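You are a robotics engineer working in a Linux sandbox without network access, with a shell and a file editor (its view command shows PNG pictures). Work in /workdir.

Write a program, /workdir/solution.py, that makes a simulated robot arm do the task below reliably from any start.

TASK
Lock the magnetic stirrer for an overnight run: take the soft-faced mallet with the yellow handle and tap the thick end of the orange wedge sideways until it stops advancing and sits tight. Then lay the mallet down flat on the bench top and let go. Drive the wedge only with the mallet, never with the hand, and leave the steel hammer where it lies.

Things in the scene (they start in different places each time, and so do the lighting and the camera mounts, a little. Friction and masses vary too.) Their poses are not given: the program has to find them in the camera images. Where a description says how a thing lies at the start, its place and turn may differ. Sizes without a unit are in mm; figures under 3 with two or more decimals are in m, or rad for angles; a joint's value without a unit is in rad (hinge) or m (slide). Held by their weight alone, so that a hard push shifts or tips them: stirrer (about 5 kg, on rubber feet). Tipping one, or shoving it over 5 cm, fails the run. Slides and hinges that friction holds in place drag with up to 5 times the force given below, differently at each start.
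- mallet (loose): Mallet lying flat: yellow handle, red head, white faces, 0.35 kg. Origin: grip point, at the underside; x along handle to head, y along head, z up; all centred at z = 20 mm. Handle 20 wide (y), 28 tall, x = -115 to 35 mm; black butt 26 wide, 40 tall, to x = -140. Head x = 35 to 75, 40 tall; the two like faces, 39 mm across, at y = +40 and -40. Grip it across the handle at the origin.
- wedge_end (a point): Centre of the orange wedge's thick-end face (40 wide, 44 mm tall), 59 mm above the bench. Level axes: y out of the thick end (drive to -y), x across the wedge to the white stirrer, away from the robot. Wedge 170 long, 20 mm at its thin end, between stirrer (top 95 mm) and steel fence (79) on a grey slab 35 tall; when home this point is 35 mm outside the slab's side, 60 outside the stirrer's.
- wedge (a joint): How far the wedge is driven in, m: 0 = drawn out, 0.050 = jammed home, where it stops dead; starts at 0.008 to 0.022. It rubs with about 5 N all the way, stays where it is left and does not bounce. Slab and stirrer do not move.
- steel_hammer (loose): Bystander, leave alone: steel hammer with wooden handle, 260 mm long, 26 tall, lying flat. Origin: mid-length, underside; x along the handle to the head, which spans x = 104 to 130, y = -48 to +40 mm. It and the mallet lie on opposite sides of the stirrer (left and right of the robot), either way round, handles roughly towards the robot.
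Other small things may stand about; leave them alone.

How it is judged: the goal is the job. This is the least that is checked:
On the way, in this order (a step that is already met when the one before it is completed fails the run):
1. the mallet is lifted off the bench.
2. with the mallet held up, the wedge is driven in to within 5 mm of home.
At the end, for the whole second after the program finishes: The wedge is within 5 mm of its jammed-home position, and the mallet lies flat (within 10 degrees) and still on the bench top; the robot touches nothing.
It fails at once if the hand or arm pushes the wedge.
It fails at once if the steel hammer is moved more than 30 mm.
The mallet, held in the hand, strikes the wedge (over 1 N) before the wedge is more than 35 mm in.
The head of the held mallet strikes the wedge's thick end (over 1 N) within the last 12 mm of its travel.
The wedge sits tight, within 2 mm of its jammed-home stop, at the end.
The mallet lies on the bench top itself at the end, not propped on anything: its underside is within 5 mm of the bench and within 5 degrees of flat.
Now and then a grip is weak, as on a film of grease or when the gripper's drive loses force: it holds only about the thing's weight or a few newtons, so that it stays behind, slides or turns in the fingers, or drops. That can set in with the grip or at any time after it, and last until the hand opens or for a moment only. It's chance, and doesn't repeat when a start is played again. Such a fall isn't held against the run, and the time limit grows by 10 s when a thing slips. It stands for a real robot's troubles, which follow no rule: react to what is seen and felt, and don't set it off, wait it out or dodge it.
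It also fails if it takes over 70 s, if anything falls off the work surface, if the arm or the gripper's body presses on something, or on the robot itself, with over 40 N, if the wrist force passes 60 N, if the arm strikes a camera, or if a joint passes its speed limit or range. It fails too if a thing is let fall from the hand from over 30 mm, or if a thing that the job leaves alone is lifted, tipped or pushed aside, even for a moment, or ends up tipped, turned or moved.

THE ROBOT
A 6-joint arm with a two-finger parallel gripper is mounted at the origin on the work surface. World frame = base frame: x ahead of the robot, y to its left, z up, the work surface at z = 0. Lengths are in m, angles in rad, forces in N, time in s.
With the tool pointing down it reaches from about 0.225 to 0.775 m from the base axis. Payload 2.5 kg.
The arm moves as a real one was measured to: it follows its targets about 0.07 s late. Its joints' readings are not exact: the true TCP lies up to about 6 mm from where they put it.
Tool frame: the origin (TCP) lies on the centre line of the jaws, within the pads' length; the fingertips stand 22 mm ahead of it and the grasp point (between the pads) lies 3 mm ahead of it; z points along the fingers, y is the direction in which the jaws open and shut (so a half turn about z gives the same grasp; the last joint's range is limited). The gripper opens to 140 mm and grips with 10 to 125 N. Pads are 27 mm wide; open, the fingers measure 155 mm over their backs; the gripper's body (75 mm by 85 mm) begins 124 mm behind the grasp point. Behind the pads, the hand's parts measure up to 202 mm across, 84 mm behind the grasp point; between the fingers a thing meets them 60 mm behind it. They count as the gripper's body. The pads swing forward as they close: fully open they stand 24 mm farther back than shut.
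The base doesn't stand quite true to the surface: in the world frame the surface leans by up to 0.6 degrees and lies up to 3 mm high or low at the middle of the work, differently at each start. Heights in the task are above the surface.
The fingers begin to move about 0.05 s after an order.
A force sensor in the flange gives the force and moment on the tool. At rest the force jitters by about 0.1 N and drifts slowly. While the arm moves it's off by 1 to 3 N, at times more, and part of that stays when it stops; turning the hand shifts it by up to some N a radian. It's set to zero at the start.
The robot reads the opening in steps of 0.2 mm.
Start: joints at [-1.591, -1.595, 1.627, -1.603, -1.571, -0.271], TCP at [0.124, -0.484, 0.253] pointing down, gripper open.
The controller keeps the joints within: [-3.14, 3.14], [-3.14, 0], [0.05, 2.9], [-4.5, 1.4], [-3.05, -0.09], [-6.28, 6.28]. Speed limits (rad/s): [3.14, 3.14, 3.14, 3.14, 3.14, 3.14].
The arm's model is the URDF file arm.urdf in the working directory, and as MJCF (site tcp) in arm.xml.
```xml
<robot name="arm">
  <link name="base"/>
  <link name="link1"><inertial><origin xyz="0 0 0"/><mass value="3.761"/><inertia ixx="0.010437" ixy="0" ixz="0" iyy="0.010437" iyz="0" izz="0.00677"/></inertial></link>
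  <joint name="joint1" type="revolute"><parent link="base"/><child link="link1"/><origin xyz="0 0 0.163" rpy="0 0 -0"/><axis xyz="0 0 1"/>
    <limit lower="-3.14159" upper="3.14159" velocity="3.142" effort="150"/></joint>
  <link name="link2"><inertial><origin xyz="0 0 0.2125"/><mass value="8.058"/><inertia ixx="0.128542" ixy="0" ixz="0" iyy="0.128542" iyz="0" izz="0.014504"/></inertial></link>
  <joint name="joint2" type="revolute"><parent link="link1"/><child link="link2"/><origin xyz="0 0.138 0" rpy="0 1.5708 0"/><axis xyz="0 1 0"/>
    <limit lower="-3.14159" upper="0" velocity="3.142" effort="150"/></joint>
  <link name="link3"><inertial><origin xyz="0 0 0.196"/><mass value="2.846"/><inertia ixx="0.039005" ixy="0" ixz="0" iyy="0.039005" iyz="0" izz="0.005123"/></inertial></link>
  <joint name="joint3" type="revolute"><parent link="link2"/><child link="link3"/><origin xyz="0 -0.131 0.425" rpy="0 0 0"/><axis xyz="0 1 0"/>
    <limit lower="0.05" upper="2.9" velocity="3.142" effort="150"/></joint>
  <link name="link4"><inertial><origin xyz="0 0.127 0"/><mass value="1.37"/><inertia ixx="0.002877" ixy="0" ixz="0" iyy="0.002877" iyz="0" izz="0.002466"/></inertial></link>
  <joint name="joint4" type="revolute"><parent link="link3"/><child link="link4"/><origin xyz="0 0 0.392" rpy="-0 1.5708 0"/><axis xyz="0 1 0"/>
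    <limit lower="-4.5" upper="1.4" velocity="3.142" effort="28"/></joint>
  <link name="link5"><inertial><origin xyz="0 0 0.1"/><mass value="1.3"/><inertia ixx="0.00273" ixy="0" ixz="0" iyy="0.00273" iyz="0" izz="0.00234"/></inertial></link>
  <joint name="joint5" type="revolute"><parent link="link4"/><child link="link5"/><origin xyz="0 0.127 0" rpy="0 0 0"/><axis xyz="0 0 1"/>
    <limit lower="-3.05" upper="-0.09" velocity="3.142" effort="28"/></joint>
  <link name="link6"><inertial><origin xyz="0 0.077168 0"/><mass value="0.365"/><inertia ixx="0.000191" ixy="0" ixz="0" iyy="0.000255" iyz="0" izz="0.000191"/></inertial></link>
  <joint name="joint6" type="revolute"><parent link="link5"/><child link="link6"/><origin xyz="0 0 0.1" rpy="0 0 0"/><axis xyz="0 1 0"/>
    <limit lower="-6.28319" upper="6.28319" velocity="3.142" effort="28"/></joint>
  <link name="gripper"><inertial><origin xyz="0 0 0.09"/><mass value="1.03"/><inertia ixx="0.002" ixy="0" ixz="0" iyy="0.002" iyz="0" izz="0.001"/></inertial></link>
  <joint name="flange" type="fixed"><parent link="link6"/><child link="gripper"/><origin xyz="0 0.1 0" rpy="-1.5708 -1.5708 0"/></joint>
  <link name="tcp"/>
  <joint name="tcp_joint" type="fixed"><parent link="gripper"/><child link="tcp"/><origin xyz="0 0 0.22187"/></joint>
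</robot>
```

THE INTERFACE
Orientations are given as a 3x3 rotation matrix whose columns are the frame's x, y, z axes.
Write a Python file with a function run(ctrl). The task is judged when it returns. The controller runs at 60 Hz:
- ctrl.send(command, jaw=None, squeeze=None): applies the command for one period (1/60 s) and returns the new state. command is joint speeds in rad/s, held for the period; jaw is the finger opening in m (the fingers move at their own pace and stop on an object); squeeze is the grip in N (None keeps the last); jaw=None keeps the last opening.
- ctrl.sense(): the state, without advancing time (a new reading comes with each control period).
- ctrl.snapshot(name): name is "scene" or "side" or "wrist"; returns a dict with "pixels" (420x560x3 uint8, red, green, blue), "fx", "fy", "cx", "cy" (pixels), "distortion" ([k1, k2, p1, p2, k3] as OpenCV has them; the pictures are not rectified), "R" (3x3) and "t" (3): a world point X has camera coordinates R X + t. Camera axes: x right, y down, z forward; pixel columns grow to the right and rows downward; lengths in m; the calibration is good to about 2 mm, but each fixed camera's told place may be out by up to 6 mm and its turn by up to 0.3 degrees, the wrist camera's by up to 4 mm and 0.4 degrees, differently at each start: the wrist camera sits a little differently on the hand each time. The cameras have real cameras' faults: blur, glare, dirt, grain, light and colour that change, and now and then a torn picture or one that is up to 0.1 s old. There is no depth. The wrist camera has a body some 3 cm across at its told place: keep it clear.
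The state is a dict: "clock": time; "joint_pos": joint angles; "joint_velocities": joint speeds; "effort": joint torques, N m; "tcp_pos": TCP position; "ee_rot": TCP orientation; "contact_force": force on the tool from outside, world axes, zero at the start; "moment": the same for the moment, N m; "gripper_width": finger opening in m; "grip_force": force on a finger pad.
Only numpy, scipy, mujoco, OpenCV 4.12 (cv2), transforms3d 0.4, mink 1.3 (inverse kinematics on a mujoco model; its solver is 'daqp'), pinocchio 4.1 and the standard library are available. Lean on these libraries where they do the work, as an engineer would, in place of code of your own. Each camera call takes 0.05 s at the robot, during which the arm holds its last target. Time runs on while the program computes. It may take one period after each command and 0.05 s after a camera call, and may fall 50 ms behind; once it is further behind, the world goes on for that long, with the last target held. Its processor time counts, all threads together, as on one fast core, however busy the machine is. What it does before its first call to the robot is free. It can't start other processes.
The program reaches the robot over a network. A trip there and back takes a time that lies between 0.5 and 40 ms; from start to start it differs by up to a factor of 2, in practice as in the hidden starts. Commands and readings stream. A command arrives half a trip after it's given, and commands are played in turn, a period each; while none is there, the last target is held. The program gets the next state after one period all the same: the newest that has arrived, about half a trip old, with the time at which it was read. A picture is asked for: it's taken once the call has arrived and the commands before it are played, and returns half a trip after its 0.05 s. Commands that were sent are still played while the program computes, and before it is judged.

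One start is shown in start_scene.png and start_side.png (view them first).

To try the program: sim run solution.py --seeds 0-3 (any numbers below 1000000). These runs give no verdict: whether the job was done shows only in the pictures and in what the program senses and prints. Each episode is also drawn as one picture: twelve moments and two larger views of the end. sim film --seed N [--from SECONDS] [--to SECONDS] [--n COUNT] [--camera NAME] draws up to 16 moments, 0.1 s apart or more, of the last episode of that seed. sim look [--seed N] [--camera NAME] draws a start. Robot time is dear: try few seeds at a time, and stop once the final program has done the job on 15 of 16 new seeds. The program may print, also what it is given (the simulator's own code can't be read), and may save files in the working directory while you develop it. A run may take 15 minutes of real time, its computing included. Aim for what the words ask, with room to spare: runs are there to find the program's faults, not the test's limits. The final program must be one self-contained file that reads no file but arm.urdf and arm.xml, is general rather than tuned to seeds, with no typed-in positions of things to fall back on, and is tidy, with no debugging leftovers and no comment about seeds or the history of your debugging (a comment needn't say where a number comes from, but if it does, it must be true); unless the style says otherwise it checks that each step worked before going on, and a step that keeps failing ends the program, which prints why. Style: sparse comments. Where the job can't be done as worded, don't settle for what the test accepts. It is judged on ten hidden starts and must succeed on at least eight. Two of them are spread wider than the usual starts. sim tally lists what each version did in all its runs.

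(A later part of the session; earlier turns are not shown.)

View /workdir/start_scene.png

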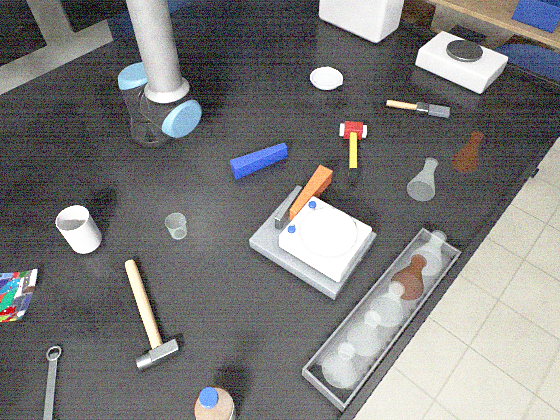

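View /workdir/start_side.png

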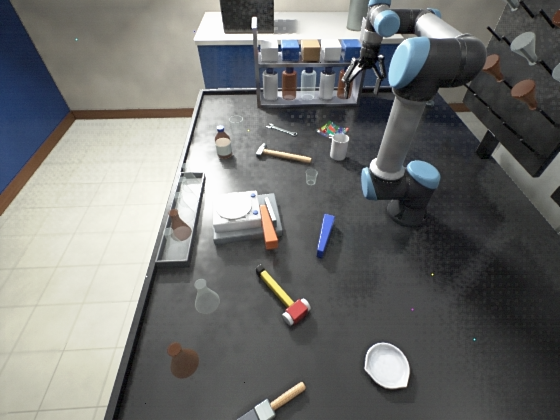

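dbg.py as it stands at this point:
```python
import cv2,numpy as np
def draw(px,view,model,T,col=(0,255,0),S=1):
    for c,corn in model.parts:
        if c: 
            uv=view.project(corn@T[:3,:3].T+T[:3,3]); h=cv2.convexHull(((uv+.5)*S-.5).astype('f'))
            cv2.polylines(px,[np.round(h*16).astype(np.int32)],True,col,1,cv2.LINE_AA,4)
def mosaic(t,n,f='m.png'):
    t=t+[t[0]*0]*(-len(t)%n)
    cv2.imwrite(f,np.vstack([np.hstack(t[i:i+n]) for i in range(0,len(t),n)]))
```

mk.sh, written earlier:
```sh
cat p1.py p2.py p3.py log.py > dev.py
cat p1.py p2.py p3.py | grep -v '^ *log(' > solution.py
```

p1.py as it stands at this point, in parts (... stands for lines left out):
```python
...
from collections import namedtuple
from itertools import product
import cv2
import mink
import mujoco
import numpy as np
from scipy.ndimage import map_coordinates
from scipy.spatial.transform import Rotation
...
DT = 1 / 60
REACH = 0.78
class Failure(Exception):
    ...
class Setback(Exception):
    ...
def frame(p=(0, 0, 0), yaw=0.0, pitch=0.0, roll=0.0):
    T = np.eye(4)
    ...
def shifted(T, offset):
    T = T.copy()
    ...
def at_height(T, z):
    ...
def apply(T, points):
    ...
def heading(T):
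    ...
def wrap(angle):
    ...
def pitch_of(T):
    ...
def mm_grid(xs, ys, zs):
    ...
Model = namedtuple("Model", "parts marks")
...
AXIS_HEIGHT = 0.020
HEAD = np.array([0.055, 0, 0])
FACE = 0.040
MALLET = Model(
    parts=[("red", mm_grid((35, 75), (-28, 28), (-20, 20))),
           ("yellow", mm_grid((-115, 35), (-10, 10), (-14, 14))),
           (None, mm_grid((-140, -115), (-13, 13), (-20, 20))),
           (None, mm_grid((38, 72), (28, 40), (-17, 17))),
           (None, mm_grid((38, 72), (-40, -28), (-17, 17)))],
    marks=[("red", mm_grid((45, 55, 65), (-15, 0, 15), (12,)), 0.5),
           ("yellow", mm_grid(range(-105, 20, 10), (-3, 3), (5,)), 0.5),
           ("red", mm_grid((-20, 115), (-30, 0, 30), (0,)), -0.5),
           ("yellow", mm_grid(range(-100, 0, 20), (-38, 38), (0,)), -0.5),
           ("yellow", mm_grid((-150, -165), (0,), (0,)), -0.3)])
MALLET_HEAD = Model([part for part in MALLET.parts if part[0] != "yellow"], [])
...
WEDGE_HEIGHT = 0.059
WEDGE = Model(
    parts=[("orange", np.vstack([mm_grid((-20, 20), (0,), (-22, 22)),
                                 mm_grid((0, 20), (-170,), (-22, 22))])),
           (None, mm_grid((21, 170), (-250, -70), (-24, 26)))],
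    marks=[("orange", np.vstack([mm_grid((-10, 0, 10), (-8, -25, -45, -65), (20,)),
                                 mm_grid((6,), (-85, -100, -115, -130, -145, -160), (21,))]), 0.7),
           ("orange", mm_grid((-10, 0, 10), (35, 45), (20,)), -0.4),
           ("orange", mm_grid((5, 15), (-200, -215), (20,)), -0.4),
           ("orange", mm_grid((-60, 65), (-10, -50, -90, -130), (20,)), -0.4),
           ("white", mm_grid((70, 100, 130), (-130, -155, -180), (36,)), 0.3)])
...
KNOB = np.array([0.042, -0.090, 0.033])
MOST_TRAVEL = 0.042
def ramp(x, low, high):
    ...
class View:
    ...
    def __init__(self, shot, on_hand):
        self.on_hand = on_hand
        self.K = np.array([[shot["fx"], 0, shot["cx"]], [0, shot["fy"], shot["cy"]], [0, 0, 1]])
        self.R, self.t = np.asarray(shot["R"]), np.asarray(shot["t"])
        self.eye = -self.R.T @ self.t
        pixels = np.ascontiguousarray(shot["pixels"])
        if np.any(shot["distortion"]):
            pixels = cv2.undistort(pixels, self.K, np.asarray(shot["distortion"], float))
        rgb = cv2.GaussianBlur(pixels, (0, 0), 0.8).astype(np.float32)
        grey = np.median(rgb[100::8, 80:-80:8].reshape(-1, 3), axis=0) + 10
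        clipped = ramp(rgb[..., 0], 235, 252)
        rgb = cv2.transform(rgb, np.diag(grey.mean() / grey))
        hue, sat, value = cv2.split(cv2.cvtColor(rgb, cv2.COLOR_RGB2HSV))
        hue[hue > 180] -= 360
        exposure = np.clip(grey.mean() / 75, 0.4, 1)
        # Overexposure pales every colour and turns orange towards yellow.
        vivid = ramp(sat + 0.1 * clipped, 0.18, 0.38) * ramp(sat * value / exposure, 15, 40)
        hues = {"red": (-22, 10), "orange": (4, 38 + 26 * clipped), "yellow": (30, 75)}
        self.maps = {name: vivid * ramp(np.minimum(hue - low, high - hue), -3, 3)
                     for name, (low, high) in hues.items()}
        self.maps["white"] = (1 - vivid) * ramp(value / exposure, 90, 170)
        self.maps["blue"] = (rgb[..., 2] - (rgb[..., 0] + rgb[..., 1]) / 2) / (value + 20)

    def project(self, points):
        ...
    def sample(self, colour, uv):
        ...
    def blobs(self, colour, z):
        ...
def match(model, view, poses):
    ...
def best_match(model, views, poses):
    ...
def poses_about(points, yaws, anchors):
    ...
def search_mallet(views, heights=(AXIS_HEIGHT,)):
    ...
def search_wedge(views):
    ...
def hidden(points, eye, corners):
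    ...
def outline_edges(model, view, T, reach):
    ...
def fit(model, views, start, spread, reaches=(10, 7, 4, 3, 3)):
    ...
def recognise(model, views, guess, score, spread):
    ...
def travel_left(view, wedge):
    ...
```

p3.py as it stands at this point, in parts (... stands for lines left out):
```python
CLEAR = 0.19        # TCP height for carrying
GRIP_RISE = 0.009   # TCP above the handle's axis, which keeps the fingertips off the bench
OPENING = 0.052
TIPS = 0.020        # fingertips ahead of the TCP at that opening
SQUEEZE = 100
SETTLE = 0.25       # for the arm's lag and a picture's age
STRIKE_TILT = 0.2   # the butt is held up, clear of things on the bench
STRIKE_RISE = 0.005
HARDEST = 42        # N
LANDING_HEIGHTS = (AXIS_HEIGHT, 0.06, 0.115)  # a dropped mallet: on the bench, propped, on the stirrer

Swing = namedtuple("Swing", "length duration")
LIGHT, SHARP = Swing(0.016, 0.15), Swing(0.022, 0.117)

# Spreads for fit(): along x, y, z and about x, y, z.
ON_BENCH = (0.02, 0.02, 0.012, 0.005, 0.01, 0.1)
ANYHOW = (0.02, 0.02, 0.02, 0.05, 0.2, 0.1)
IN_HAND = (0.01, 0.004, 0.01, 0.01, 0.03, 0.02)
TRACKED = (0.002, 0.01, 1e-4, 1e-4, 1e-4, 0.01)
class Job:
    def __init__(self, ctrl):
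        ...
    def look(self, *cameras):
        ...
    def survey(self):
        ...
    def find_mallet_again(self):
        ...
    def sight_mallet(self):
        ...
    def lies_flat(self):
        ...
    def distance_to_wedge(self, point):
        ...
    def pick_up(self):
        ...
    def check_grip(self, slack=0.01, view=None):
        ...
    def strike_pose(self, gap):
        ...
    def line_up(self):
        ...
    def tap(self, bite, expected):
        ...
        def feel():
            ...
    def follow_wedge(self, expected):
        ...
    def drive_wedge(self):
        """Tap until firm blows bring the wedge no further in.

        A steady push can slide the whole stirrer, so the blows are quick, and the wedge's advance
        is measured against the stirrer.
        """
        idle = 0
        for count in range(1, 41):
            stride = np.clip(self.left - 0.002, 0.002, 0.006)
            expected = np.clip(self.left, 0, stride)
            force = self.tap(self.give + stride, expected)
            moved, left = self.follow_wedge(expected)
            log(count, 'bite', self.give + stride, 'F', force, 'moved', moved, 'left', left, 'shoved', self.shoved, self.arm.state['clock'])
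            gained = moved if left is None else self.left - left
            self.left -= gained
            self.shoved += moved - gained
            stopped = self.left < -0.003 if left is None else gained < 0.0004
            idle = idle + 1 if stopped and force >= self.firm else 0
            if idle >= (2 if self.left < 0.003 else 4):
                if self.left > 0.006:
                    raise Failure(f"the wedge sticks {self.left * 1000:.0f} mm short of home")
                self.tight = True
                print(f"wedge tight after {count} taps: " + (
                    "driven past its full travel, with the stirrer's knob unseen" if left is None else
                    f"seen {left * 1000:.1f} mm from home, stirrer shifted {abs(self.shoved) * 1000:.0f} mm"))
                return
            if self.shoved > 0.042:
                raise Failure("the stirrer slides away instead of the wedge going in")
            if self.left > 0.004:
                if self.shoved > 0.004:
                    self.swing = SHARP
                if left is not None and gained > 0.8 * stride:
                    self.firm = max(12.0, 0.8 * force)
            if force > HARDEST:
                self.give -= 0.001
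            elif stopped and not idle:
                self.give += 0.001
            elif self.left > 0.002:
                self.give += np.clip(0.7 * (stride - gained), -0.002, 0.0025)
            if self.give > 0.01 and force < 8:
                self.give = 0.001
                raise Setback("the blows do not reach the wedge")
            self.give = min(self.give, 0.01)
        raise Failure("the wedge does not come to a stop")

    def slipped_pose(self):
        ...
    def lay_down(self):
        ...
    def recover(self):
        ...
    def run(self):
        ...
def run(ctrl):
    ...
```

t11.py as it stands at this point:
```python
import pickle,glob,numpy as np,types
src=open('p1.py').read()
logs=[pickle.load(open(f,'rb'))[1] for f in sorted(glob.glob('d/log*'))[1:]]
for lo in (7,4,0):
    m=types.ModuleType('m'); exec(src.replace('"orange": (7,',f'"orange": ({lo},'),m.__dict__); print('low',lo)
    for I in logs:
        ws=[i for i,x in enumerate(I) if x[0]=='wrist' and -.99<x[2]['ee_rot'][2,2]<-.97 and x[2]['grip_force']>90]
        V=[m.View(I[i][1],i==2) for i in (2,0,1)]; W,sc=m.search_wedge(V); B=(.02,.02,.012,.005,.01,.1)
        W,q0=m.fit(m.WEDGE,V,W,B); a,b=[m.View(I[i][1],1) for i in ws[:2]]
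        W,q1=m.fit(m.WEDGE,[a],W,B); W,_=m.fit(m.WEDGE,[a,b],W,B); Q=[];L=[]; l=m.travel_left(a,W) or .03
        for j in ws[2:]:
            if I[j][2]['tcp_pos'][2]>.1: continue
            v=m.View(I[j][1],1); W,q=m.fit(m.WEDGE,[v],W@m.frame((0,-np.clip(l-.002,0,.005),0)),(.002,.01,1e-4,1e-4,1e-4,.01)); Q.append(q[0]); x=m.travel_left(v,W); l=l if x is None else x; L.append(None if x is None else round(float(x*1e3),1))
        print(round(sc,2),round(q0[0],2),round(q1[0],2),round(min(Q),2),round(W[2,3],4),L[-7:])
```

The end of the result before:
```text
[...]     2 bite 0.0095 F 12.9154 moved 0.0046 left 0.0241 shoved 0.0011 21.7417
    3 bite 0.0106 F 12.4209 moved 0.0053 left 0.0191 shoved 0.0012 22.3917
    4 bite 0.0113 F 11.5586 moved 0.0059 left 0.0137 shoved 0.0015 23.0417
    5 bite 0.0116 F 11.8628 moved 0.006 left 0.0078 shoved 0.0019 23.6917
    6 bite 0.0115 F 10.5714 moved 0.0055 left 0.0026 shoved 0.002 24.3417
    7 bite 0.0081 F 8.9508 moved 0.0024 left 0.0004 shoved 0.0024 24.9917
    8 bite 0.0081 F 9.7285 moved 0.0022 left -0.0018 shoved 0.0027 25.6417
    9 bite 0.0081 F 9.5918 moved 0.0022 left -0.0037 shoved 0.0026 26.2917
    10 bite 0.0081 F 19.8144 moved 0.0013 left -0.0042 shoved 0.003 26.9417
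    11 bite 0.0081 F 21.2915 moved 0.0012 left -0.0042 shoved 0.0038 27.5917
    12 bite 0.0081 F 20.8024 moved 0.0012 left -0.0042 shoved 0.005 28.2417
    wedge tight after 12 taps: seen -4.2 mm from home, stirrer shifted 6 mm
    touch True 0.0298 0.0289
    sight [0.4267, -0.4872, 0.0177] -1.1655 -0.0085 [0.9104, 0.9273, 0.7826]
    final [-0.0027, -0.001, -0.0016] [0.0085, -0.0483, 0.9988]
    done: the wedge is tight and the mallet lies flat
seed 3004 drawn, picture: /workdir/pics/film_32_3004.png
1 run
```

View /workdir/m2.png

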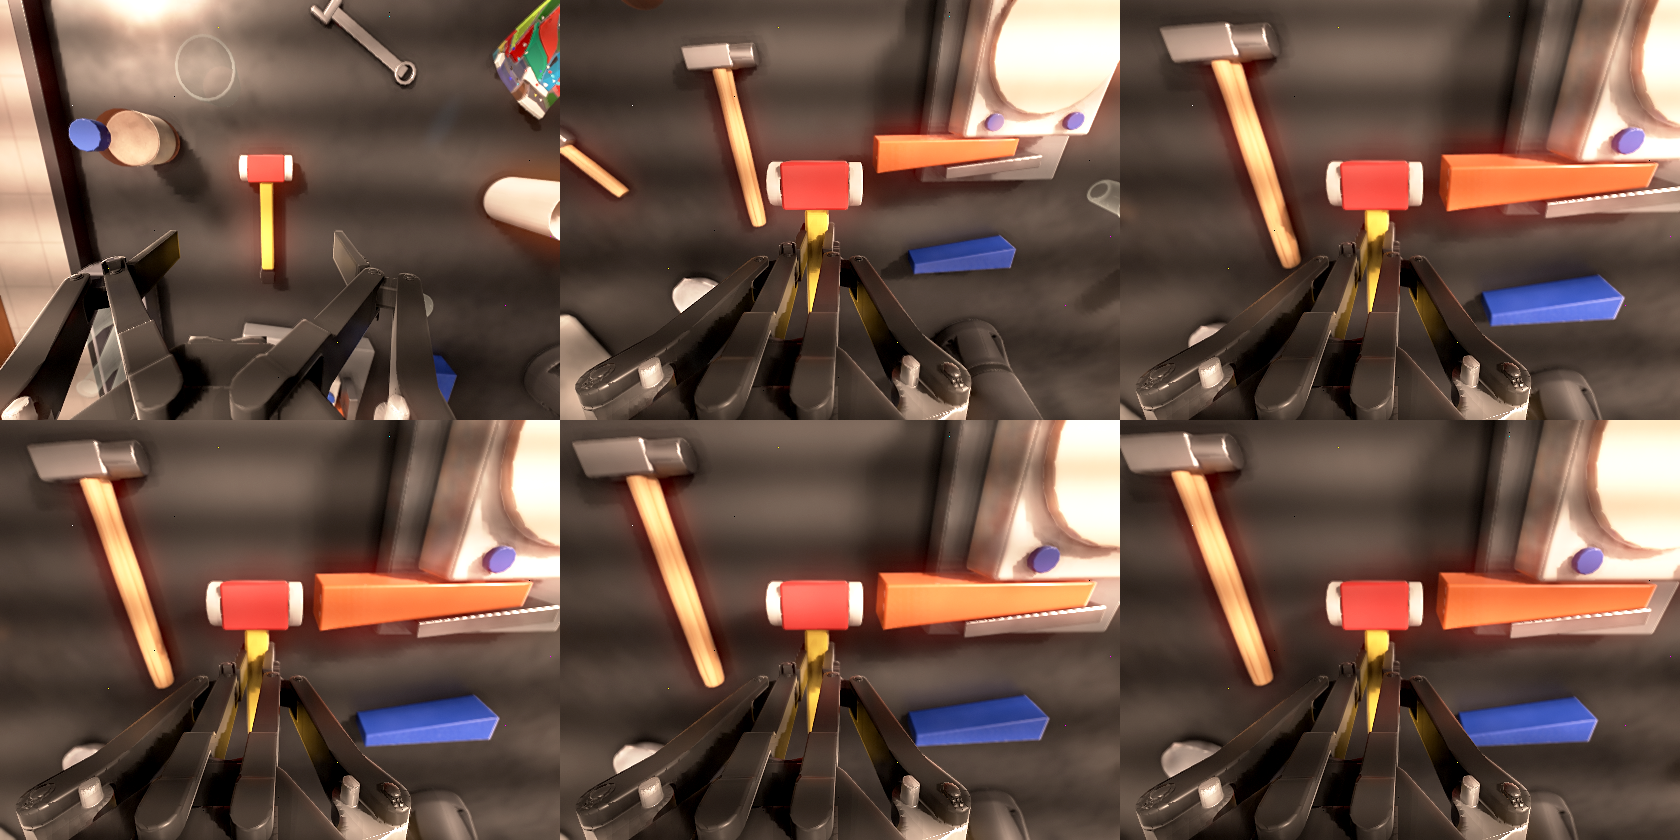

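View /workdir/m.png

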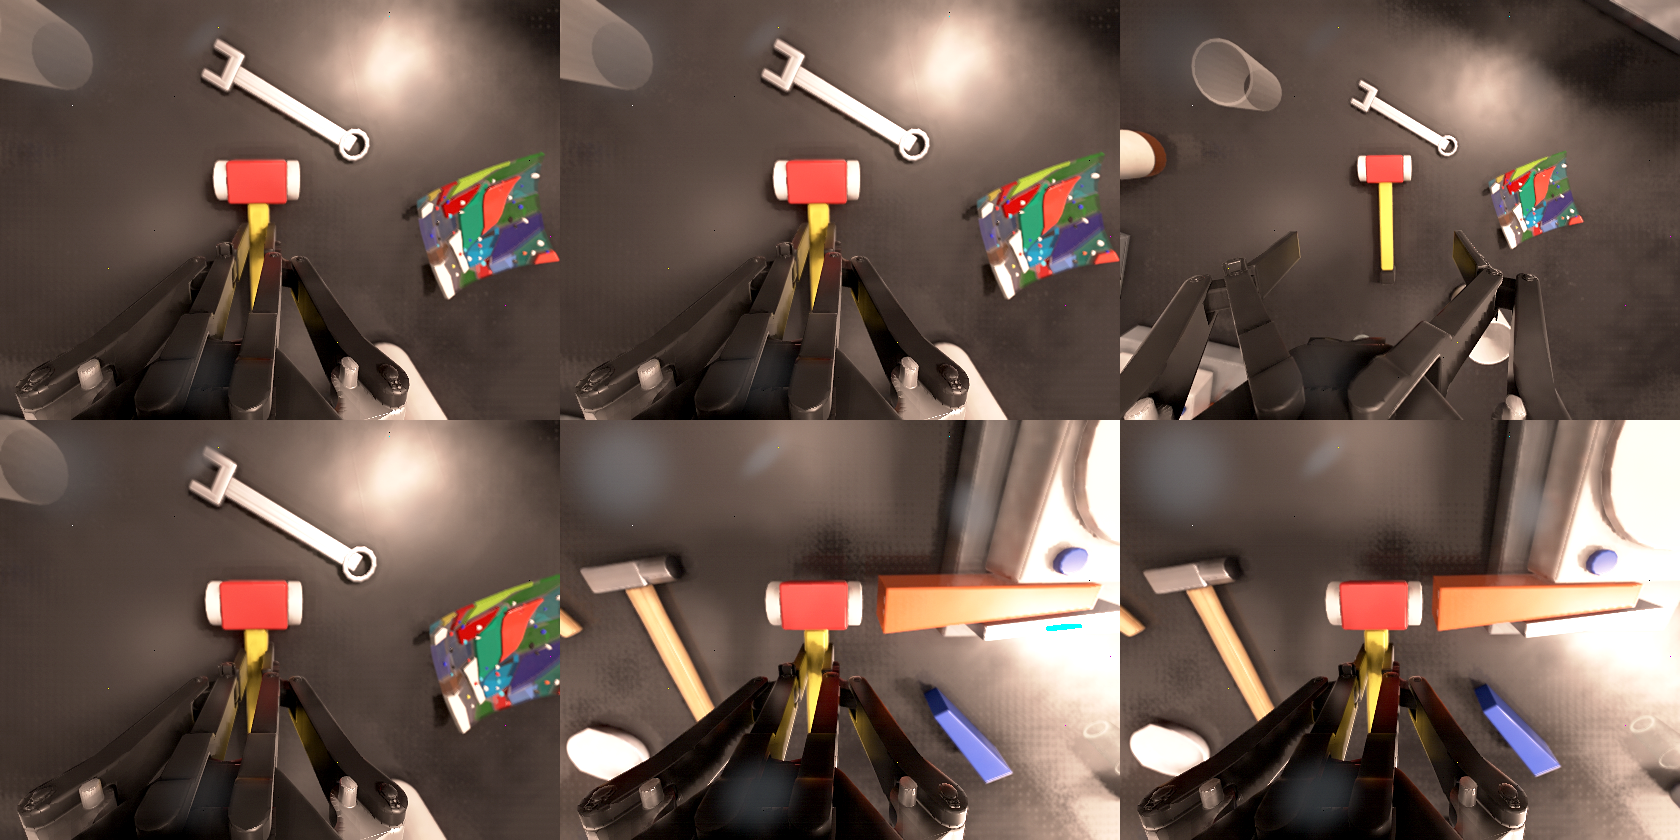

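```bash
cd /workdir; python - <<'E'
s=open('p1.py').read()
s=s.replace('''        # Overexposure pales''','''        chroma = sat * value
        # Overexposure pales''').replace('ramp(sat * value / exposure, 15, 40)\n','''ramp(chroma / exposure, 15, 40)
        # A strong colour glows faintly beyond its edge.
        vivid *= ramp(chroma / (cv2.dilate(chroma, np.ones((25, 25))) + 1), 0.2, 0.35)
''')
open('p1.py','w').write(s)
s=open('p3.py').read()
s=s.replace('''            if self.give > 0.01 and force < 8:''','''            if self.give > MOST_GIVE and stopped and force < 8:''').replace('min(self.give, 0.01)','min(self.give, MOST_GIVE)').replace('''HARDEST = 42''','''MOST_GIVE = 0.013
HARDEST = 42''')
open('p3.py','w').write(s)
E
sed -i "s/for lo in (7,4,0):/for lo in ('-1, 0','0.12, 0.27','0.2, 0.35','0.28, 0.42'):/; s/src.replace(.*),m.__dict__/src.replace('0.2, 0.35',lo),m.__dict__/" t11.py; python t11.py
```

```text
low -1, 0
0.86 1.0 1.0 0.98 0.0503 [16.3, 10.6, 4.6, 1.7, 0.2, 0.3, 0.6]
0.88 1.0 1.0 0.98 0.0556 [10.5, 5.5, 3.2, 1.0, -1.2, -1.2, -1.2]
0.96 1.0 1.0 0.93 0.0542 [2.1, -0.2, -0.5, -0.6, -0.6, -0.5, -0.6]
0.8 1.0 0.78 0.67 0.0533 [18.3, 12.8, 7.0, 2.7, 0.3, 0.6, 0.9]
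0.9 1.0 1.0 0.91 0.0563 [-1.2, -1.3, -1.2, -1.2, -1.2, -1.2, -1.1]
0.91 1.0 0.95 0.85 0.055 [-1.1, -1.9, -1.7, -2.1, -1.9, -2.1, -2.1]
0.88 1.0 1.0 0.93 0.0551 [12.6, 8.6, 3.3, 1.4, -0.4, -0.4, -0.5]
0.97 1.0 0.97 0.87 0.054 [12.3, 7.7, 2.8, 0.9, 0.2, 0.1, 0.1]
0.99 0.84 0.89 0.54 0.0564 [1.0, 0.1, -0.0, 0.3, -0.6, 0.2, 0.3]
1.0 1.0 1.0 0.91 0.0529 [12.1, 6.2, 2.3, -0.0, -0.9, -0.8, -0.6]
1.0 1.0 1.0 0.96 0.0549 [17.6, 11.6, 5.6, 1.9, -0.3, -0.3, -0.2]
0.99 1.0 0.89 0.78 0.0527 [9.7, 4.0, 1.6, -0.5, -1.4, -1.4, -1.6]
0.94 0.75 0.78 0.48 0.0566 [17.5, 10.3, 5.1, 1.3, 0.5, 0.6, 1.1]
0.97 0.82 0.97 0.7 0.0639 [2.6, 0.4, -1.9, -3.8, -4.3, -4.4, -4.3]
low 0.12, 0.27
0.86 1.0 1.0 0.98 0.0501 [16.3, 10.6, 4.6, 1.7, 0.1, 0.2, 0.5]
0.88 1.0 1.0 0.96 0.0549 [10.4, 5.4, 3.1, 0.8, -1.3, -1.4, -1.4]
0.96 1.0 1.0 0.91 0.0537 [1.8, -0.5, -0.8, -0.8, -0.8, -0.9, -0.8]
0.8 1.0 0.78 0.7 0.0535 [18.0, 12.5, 7.0, 2.7, 0.7, 0.6, 0.8]
0.9 1.0 1.0 0.91 0.0561 [-1.3, -1.5, -1.4, -1.4, -1.4, -1.3, -1.3]
0.91 1.0 0.97 0.85 0.0548 [-1.1, -1.9, -1.7, -2.1, -1.9, -2.1, -2.2]
0.88 1.0 1.0 0.93 0.0549 [12.6, 8.5, 3.2, 1.3, -0.5, -0.4, -0.5]
0.97 1.0 0.97 0.85 0.0538 [12.4, 7.7, 2.8, 0.9, 0.2, 0.1, 0.1]
0.99 0.88 0.92 0.54 0.0566 [0.9, 0.0, -0.1, 0.3, -0.6, 0.2, 0.3]
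1.0 1.0 1.0 0.91 0.0527 [11.8, 5.9, 2.1, -0.3, -1.2, -1.1, -1.0]
1.0 1.0 1.0 0.91 0.0544 [17.5, 11.5, 5.5, 1.7, -0.6, -0.4, -0.4]
0.99 1.0 0.86 0.61 0.0503 [8.0, 2.1, 0.0, -0.5, -2.5, -3.5, -3.5]
0.94 0.84 0.78 0.48 0.0567 [17.5, 10.3, 5.2, 1.5, 0.6, 0.7, 1.1]
0.97 0.84 0.97 0.67 0.0625 [3.2, 1.0, -1.4, -3.4, -3.9, -3.9, -3.9]
low 0.2, 0.35
0.86 1.0 1.0 0.92 0.0496 [16.3, 10.5, 4.5, 1.4, -0.1, -0.1, 0.3]
0.88 1.0 0.95 0.67 0.0518 [12.3, 7.4, 4.9, 2.9, 0.9, 0.9, 0.8]
0.96 1.0 1.0 0.91 0.0534 [1.5, -0.7, -1.0, -1.1, -1.0, -1.1, -1.1]
0.8 1.0 0.86 0.76 0.0529 [18.0, 12.4, 6.6, 2.6, 0.4, 0.5, 0.5]
0.9 1.0 0.95 0.91 0.0558 [-1.5, -1.6, -1.5, -1.5, -1.5, -1.5, -1.4]
0.91 1.0 0.95 0.89 0.055 [-1.2, -2.0, -1.9, -2.0, -2.0, -2.2, -2.3]
0.88 1.0 1.0 0.91 0.0548 [12.5, 8.3, 3.0, 1.1, -0.7, -0.6, -0.7]
0.97 1.0 0.97 0.83 0.054 [12.2, 7.5, 2.7, 0.8, -0.1, -0.1, -0.1]
0.99 0.91 0.97 0.57 0.0565 [1.1, 0.0, -0.1, 0.2, -0.4, 0.2, 0.3]
1.0 1.0 0.97 0.85 0.0517 [11.7, 5.8, 1.9, -0.5, -1.3, -1.2, -1.1]
1.0 1.0 0.97 0.93 0.0544 [17.4, 11.6, 5.4, 1.6, -0.7, -0.6, -0.5]
1.0 1.0 0.86 0.74 0.049 [7.8, 1.9, -0.3, -2.9, -3.7, -3.6, -3.7]
0.95 0.88 0.86 0.57 0.0555 [17.7, 10.7, 4.7, 1.2, 0.4, 0.5, 0.9]
0.98 0.87 0.97 0.67 0.0601 [4.1, 1.9, -0.5, -2.4, -3.0, -3.0, -3.0]
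low 0.28, 0.42
0.86 1.0 1.0 0.83 0.0489 [16.4, 10.4, 4.5, 1.3, -0.0, -0.3, -0.0]
0.88 1.0 0.95 0.67 0.0512 [8.1, 2.4, 0.0, -2.4, -4.7, -4.6, -4.6]
0.96 1.0 1.0 0.91 0.0531 [1.4, -0.9, -1.3, -1.3, -1.2, -1.3, -1.3]
0.8 1.0 0.89 0.72 0.0517 [18.1, 12.5, 6.6, 2.4, 0.3, 0.4, 0.4]
0.9 1.0 0.92 0.63 0.051 [0.4, 0.5, 0.5, 0.4, 0.6, 0.7, 0.7]
0.9 1.0 0.92 0.74 0.0543 [-1.6, -2.4, -2.1, -2.4, -2.5, -2.6, -2.9]
0.88 1.0 1.0 0.91 0.0544 [12.4, 8.2, 2.8, 0.9, -1.0, -1.0, -0.8]
0.97 1.0 0.97 0.78 0.054 [12.2, 7.6, 2.7, 0.7, -0.1, -0.0, -0.1]
0.99 0.97 1.0 0.59 0.0558 [1.2, 0.1, 0.3, 0.2, -0.2, 0.3, 0.6]
1.0 1.0 0.92 0.74 0.0516 [11.3, 5.4, 1.7, -0.8, -1.6, -1.5, -1.3]
1.0 1.0 1.0 0.89 0.0538 [17.5, 11.7, 5.5, 1.5, -0.7, -0.6, -0.4]
1.0 1.0 0.86 0.72 0.0486 [7.6, 1.8, -0.5, -3.0, -3.9, -3.8, -3.8]
0.95 0.97 1.0 0.67 0.0543 [17.7, 10.4, 4.7, 1.1, 0.7, 0.6, 0.9]
0.98 0.86 0.97 0.65 0.0596 [4.3, 2.0, -0.4, -2.3, -3.0, -3.0, -2.9]
```

```bash
cd /workdir; python t9.py | tail -10; sh mk.sh; sim run solution.py --seeds 4000-4007 | grep -v drawn
```

```text
p1 14
(1, 1, 1) min [0.81 0.12 0.85] med [0.96 0.97 0.92] knob 0.93 maxerr [6.77 1.37 0.91]
(0.5, 0.5, 0.5) min [0.79 0.1  0.85] med [0.97 0.96 0.92] knob 0.93 maxerr [2.13 1.44 1.41]
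(0.35, 0.35, 0.38) min [0.79 0.06 0.85] med [0.97 0.91 0.98] knob 0.93 maxerr [2.01 1.35 2.55]
(1.6, 1.6, 1.6) min [0.47 0.19 0.59] med [0.84 0.79 0.92] knob 0.57 maxerr [6.9  1.41 2.8 ]
(2.2, 2.2, 2.2) min [0.24 0.08 0.37] med [0.66 0.71 0.83] knob 0.29 maxerr [ 7.11  1.82 11.51]
(1.2, 1, 0.75) min [0.63 0.29 0.83] med [0.93 0.91 0.92] knob 0.93 maxerr [8.94 1.43 2.55]
(0.8, 1, 1.25) min [0.73 0.02 0.85] med [0.96 0.85 0.98] knob 0.93 maxerr [6.55 1.32 1.65]
(1, 1.15, 1) min [0.92 0.23 0.85] med [0.95 0.97 0.94] knob 0.93 maxerr [8.34 1.42 1.94]
(1.1, 0.9, 1.1) min [0.73 0.02 0.85] med [0.95 0.95 0.93] knob 0.93 maxerr [5.77 1.4  0.92]
seed 4000: ran (26.26 s, 0.23 s of it while the program computed)
  peaks (forces smoothed over 0.04 s; joint_speed as a share of its limit): {'wrist_N': 23.09, 'joint_speed': 0.75}
  printed:
    wedge tight after 10 taps: seen -1.0 mm from home, stirrer shifted 1 mm
    done: the wedge is tight and the mallet lies flat
seed 4001: ran (25.74 s, 0.21 s of it while the program computed)
  peaks (forces smoothed over 0.04 s; joint_speed as a share of its limit): {'wrist_N': 17.33, 'joint_speed': 0.45}
  printed:
    wedge tight after 11 taps: seen -0.6 mm from home, stirrer shifted 2 mm
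    done: the wedge is tight and the mallet lies flat
seed 4002: ran (27.93 s, 0.24 s of it while the program computed)
  peaks (forces smoothed over 0.04 s; joint_speed as a share of its limit): {'wrist_N': 17.11, 'joint_speed': 0.75}
  printed:
    wedge tight after 11 taps: seen -0.6 mm from home, stirrer shifted 3 mm
    done: the wedge is tight and the mallet lies flat
seed 4003: ran (25.47 s, 0.27 s of it while the program computed)
  peaks (forces smoothed over 0.04 s; joint_speed as a share of its limit): {'wrist_N': 22.65, 'joint_speed': 0.74}
  printed:
    wedge tight after 9 taps: seen -1.6 mm from home, stirrer shifted 2 mm
    done: the wedge is tight and the mallet lies flat
seed 4004: ran (26.87 s, 0.23 s of it while the program computed)
  peaks (forces smoothed over 0.04 s; joint_speed as a share of its limit): {'wrist_N': 14.04, 'joint_speed': 0.75}
  printed:
    wedge tight after 11 taps: seen -1.6 mm from home, stirrer shifted 3 mm
    done: the wedge is tight and the mallet lies flat
seed 4005: ran (23.82 s, 0.23 s of it while the program computed)
  peaks (forces smoothed over 0.04 s; joint_speed as a share of its limit): {'wrist_N': 17.35, 'joint_speed': 0.74}
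  printed:
    wedge tight after 9 taps: seen -1.5 mm from home, stirrer shifted 4 mm
    done: the wedge is tight and the mallet lies flat
seed 4006: ran (23.94 s, 0.25 s of it while the program computed)
  peaks (forces smoothed over 0.04 s; joint_speed as a share of its limit): {'wrist_N': 12.7, 'joint_speed': 0.74}
  printed:
    wedge tight after 8 taps: seen -0.3 mm from home, stirrer shifted 3 mm
    done: the wedge is tight and the mallet lies flat
seed 4007: ran (26.07 s, 0.22 s of it while the program computed)
  peaks (forces smoothed over 0.04 s; joint_speed as a share of its limit): {'wrist_N': 18.52, 'joint_speed': 0.74}
  printed:
    wedge tight after 10 taps: seen -1.2 mm from home, stirrer shifted 1 mm
    done: the wedge is tight and the mallet lies flat
8 run
```

```bash
cd /workdir; sim run solution.py --seeds 4008-4015 | grep -v drawn; python - <<'E'
import cv2,glob
from dbg import mosaic
t=[]
for s in range(4000,4016):
    im=cv2.imread(glob.glob(f'pics/film_*_{s}.png')[0]); t.append(cv2.resize(im[:225,:300],None,fx=1.6,fy=1.6)[40:]); t.append(cv2.resize(im[450:675,900:1200],None,fx=1.6,fy=1.6)[40:])
mosaic(t[:16],4); mosaic(t[16:],4,'m2.png')
E
sim tally solution.py
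```

View /workdir/m.png

View /workdir/m2.png

```text
seed 4008: ran (26.52 s, 0.16 s of it while the program computed)
  peaks (forces smoothed over 0.04 s; joint_speed as a share of its limit): {'wrist_N': 14.35, 'joint_speed': 0.75}
  printed:
    wedge tight after 9 taps: seen -1.3 mm from home, stirrer shifted 3 mm
    done: the wedge is tight and the mallet lies flat
seed 4009: ran (24.76 s, 0.14 s of it while the program computed)
  peaks (forces smoothed over 0.04 s; joint_speed as a share of its limit): {'wrist_N': 20.64, 'joint_speed': 0.74}
  printed:
    wedge tight after 9 taps: seen -1.1 mm from home, stirrer shifted 4 mm
    done: the wedge is tight and the mallet lies flat
seed 4010: ran (24.56 s, 0.13 s of it while the program computed)
  peaks (forces smoothed over 0.04 s; joint_speed as a share of its limit): {'wrist_N': 14.91, 'joint_speed': 0.53}
  printed:
    wedge tight after 10 taps: seen -0.1 mm from home, stirrer shifted 3 mm
    done: the wedge is tight and the mallet lies flat
seed 4011: ran (26.45 s, 0.15 s of it while the program computed)
  peaks (forces smoothed over 0.04 s; joint_speed as a share of its limit): {'wrist_N': 21.77, 'joint_speed': 0.75}
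  printed:
    wedge tight after 10 taps: seen -0.8 mm from home, stirrer shifted 1 mm
    done: the wedge is tight and the mallet lies flat
seed 4012: ran (28.28 s, 0.46 s of it while the program computed)
  peaks (forces smoothed over 0.04 s; joint_speed as a share of its limit): {'wrist_N': 14.64, 'joint_speed': 0.75}
  printed:
    wedge tight after 11 taps: seen -3.7 mm from home, stirrer shifted 4 mm
    done: the wedge is tight and the mallet lies flat
seed 4013: ran (24.93 s, 0.23 s of it while the program computed)
  peaks (forces smoothed over 0.04 s; joint_speed as a share of its limit): {'wrist_N': 15.49, 'joint_speed': 0.75}
  printed:
    wedge tight after 9 taps: seen -1.2 mm from home, stirrer shifted 1 mm
    done: the wedge is tight and the mallet lies flat
seed 4014: ran (26.7 s, 0.42 s of it while the program computed)
  peaks (forces smoothed over 0.04 s; joint_speed as a share of its limit): {'wrist_N': 15.54, 'joint_speed': 0.75}
  printed:
    wedge tight after 10 taps: seen -1.7 mm from home, stirrer shifted 3 mm
    done: the wedge is tight and the mallet lies flat
seed 4015: ran (36.14 s, 0.32 s of it while the program computed)
  peaks (forces smoothed over 0.04 s; joint_speed as a share of its limit): {'wrist_N': 18.77, 'joint_speed': 0.75}
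  printed:
    the grip has gone weak, at 8 s
    wedge tight after 10 taps: seen -0.4 mm from home, stirrer shifted 1 mm
    done: the wedge is tight and the mallet lies flat
8 run
versions 1-2: 2 runs
version 3, dev.py: 2 runs, on seeds 103,110; peak wrist force 17 N, highest fall 0 mm, largest shift of a thing to be left alone 0 mm
version 4, dev.py: 4 runs, on seeds 101,104,119,122; peak wrist force 20 N, highest fall 0 mm, largest shift of a thing to be left alone 0 mm
version 5, inj_a.py: 1 runs, on seeds 105; peak wrist force 14 N, highest fall 11 mm, largest shift of a thing to be left alone 0 mm
version 6, inj_b.py: 1 runs, on seeds 106; peak wrist force 35 N, highest fall 30 mm, largest shift of a thing to be left alone 0 mm
version 7, inj_a.py: 1 runs, on seeds 113; peak wrist force 15 N, highest fall 107 mm, largest shift of a thing to be left alone 0 mm
version 8, inj_b.py: 1 runs, on seeds 117; peak wrist force 12 N, highest fall 72 mm, largest shift of a thing to be left alone 0 mm
version 9, inj_a.py: 1 runs, on seeds 108; peak wrist force 26 N, highest fall 68 mm, largest shift of a thing to be left alone 0 mm
version 10, solution.py: 8 runs, on seeds 2000-2007; peak wrist force 16 N, highest fall 0 mm, largest shift of a thing to be left alone 0 mm
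version 11, dev.py: 1 runs, on seeds 2004; peak wrist force 19 N, highest fall 0 mm, largest shift of a thing to be left alone 0 mm
version 12, solution.py: 8 runs, on seeds 3000-3007; peak wrist force 24 N, highest fall 0 mm, largest shift of a thing to be left alone 0 mm
version 13, dev.py: 2 runs, on seeds 3002,3004; peak wrist force 17 N, highest fall 0 mm, largest shift of a thing to be left alone 0 mm
version 14, solution.py as it stands: 16 runs, on seeds 4000-4015; peak wrist force 23 N, highest fall 0 mm, largest shift of a thing to be left alone 0 mm
```

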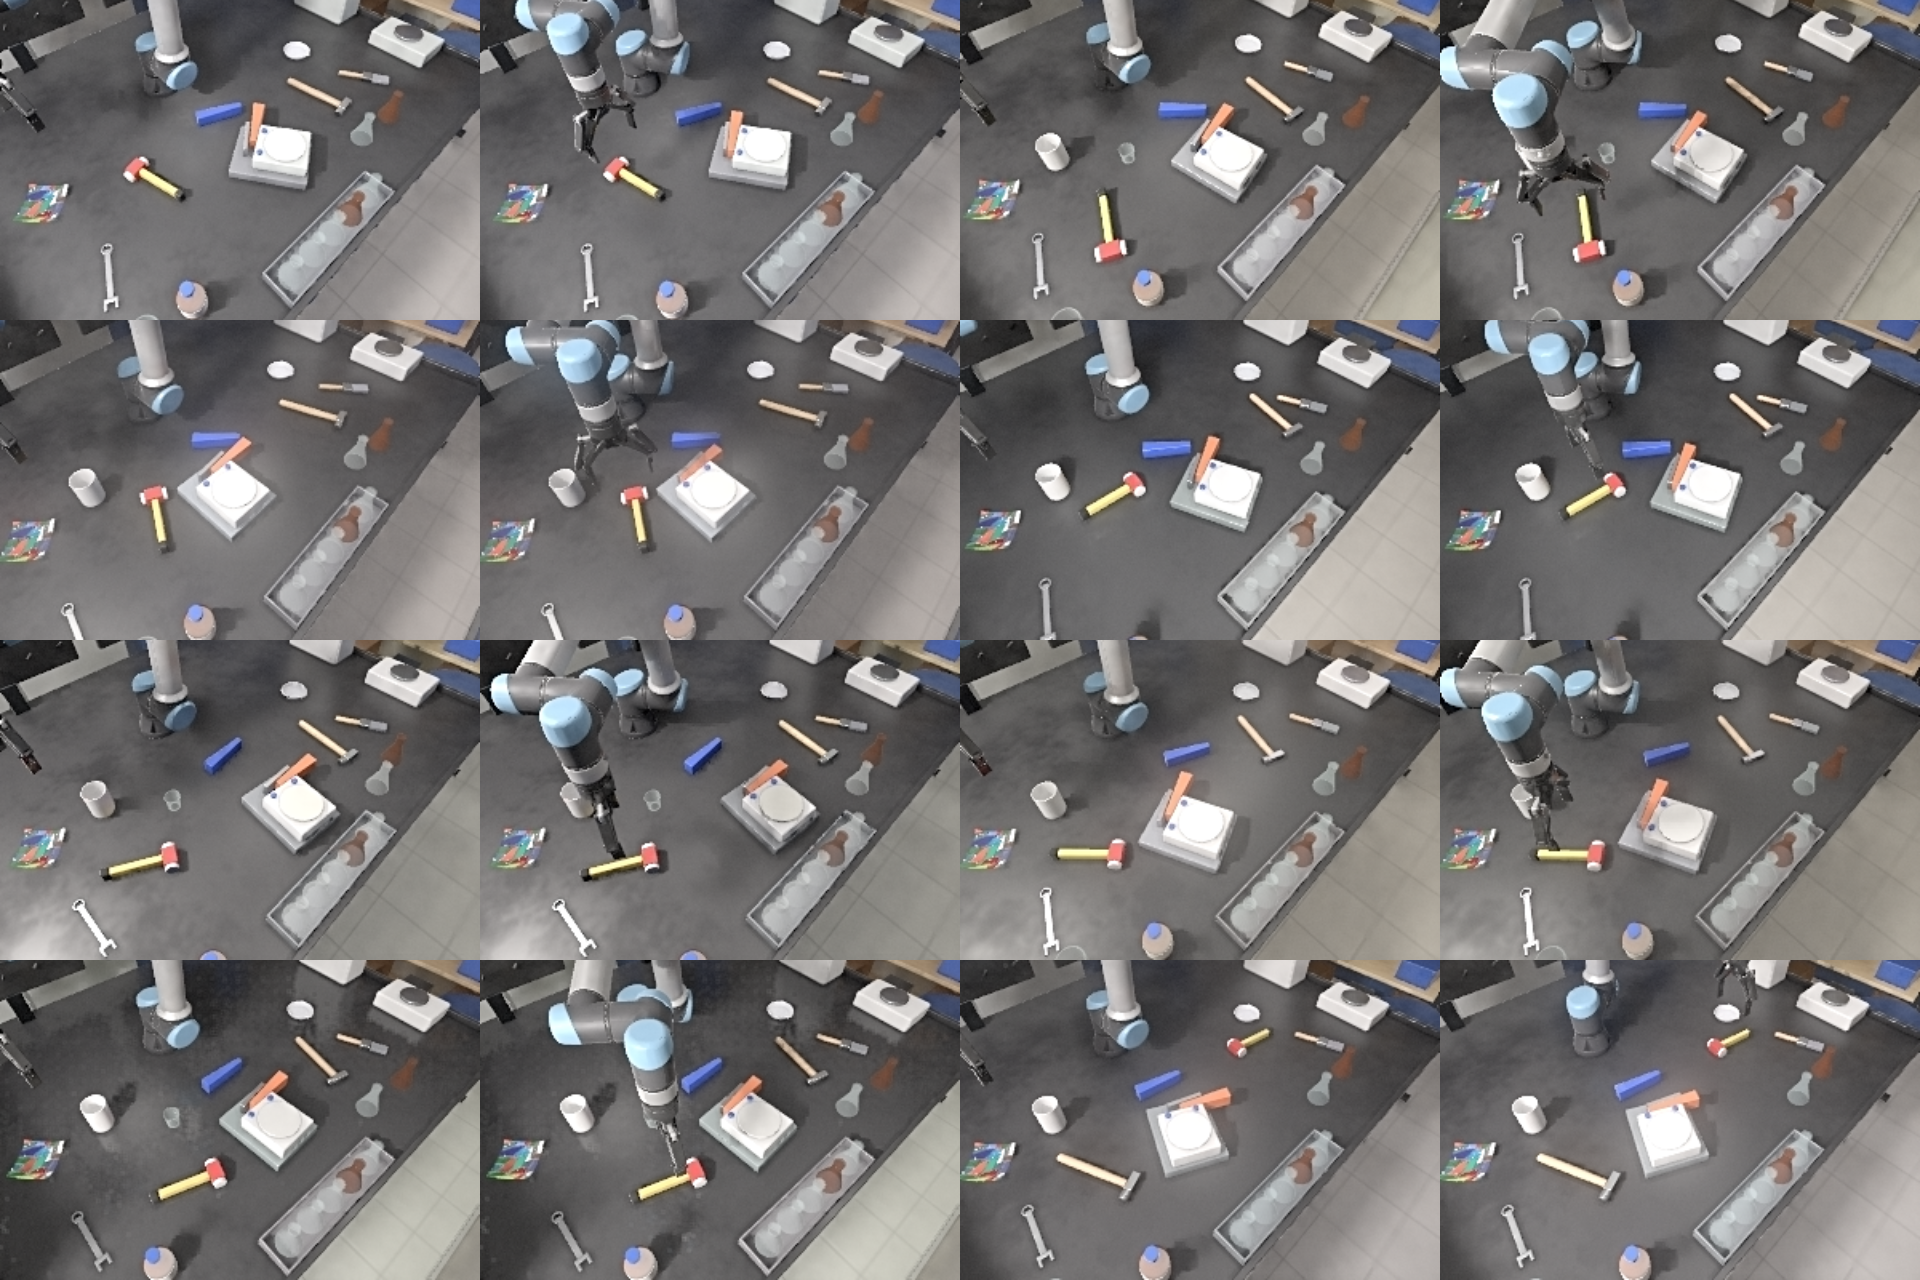

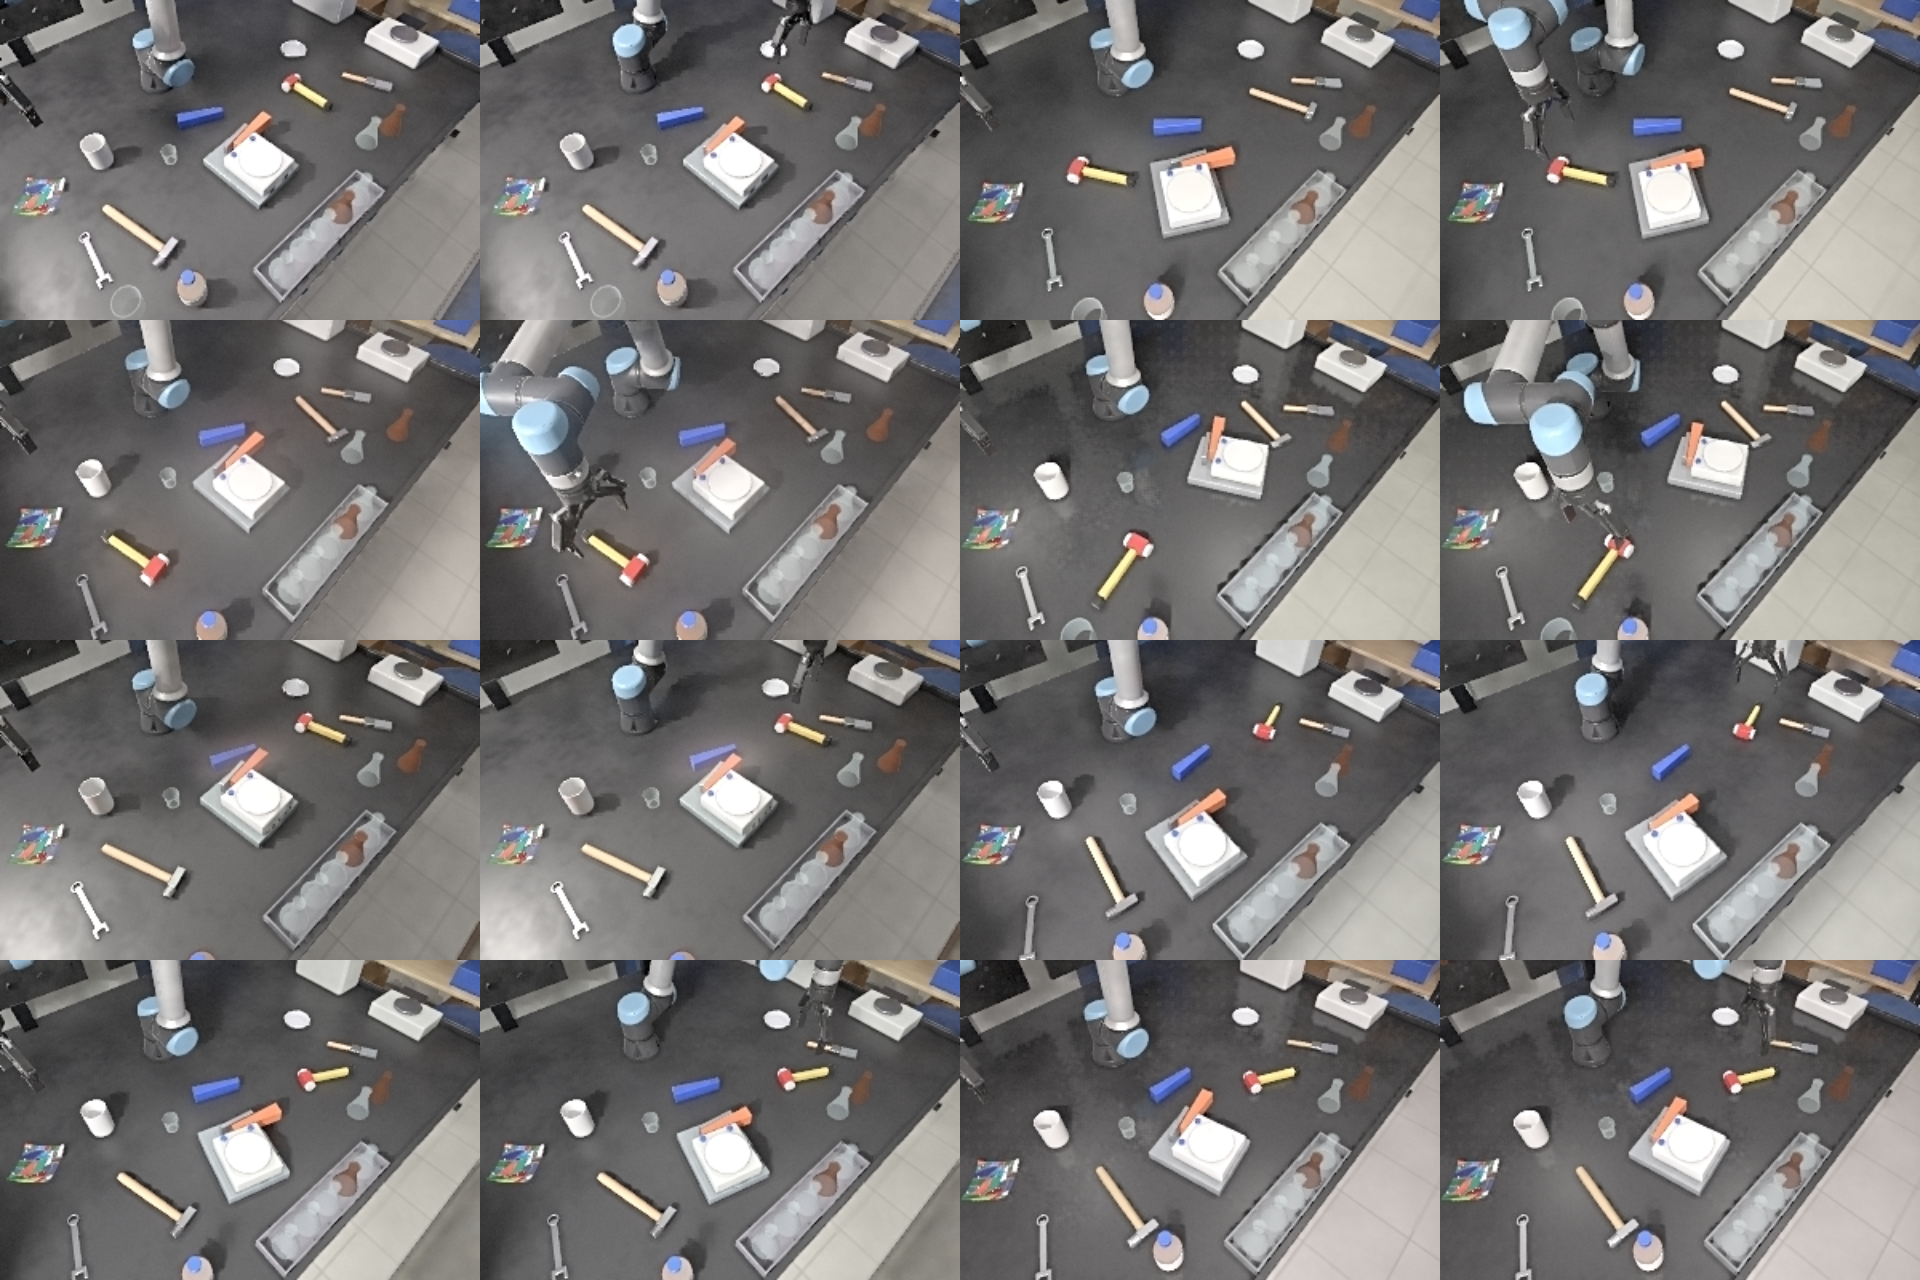

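```bash
cd /workdir; grep -n -i -E 'log\(|seed|pickle|open\(|debug' solution.py; grep -n '#' solution.py; wc -l solution.py; mkdir -p scratch; mv p1*.py p2.py p3.py t*.py z.py dbg.py dev.py inj* log.py mk.sh oned.py probe.py m*.png d scratch/; ls
```

```text
393:        here, seed = self.target, self.q.copy()
395:        seed[0] += swing
396:        seed[5] += wrap(swing - (heading(T) - heading(here)))
397:        if abs(seed[5]) > 4.2:
398:            seed[5] = wrap(seed[5])
399:        start, goal = self.q, self.inverse(T, seed)
26:# ---------------------------------------------------------------- geometry
65:# parts: (colour, corners of a convex solid), with no colour if it only hides others
66:# marks: (colour, points, their weight in a match)
69:# The mallet's frame is on the handle's axis, at the grip point.
86:# The wedge's frame is at the centre of its thick end; its side towards the stirrer is straight.
98:# The stirrer's nearer blue knob in the wedge's frame with the wedge home, measured from pictures.
103:# ---------------------------------------------------------------- vision
128:        # Overexposure pales every colour and turns orange towards yellow.
130:        # A strong colour glows faintly beyond its edge.
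297:        # Glare can hollow out the knob's colour, so go by its hull.
307:# ---------------------------------------------------------------- arm
450:# ---------------------------------------------------------------- the job
452:CLEAR = 0.19        # TCP height for carrying
453:GRIP_RISE = 0.009   # TCP above the handle's axis, which keeps the fingertips off the bench
455:TIPS = 0.020        # fingertips ahead of the TCP at that opening
457:SETTLE = 0.25       # for the arm's lag and a picture's age
458:STRIKE_TILT = 0.2   # the butt is held up, clear of things on the bench
461:HARDEST = 42        # N
462:LANDING_HEIGHTS = (AXIS_HEIGHT, 0.06, 0.115)  # a dropped mallet: on the bench, propped, on the stirrer
467:# Spreads for fit(): along x, y, z and about x, y, z.
477:        self.wedge = None       # pose in the world
478:        self.mallet = None      # pose in the world, when last seen lying
479:        self.rest = None        # where the mallet lay at the start, so a free place for it
480:        self.disturbed = False  # the mallet may lie propped on something
481:        self.held = None        # the mallet's pose in the tool frame, as gripped
482:        self.first_head = None  # its head in the tool frame, as seen when gripped
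483:        self.head = None        # the same, as last seen
484:        self.left = None        # the wedge's way to home
485:        self.shoved = 0.0       # how far the stirrer has given way
487:        self.give = 0.001       # how much of a blow's depth the arm and the grip absorb
488:        self.firm = 12.0        # a blow this hard moves the wedge, unless it is home
554:        # A dropped mallet can lie so near the wedge that it must be taken further down the handle.
738:            # One end touches first: a loose grip lets the mallet swing flat.
795 solution.py
arm.urdf
arm.xml
pics
scratch
solution.py
start_scene.png
start_side.png
```

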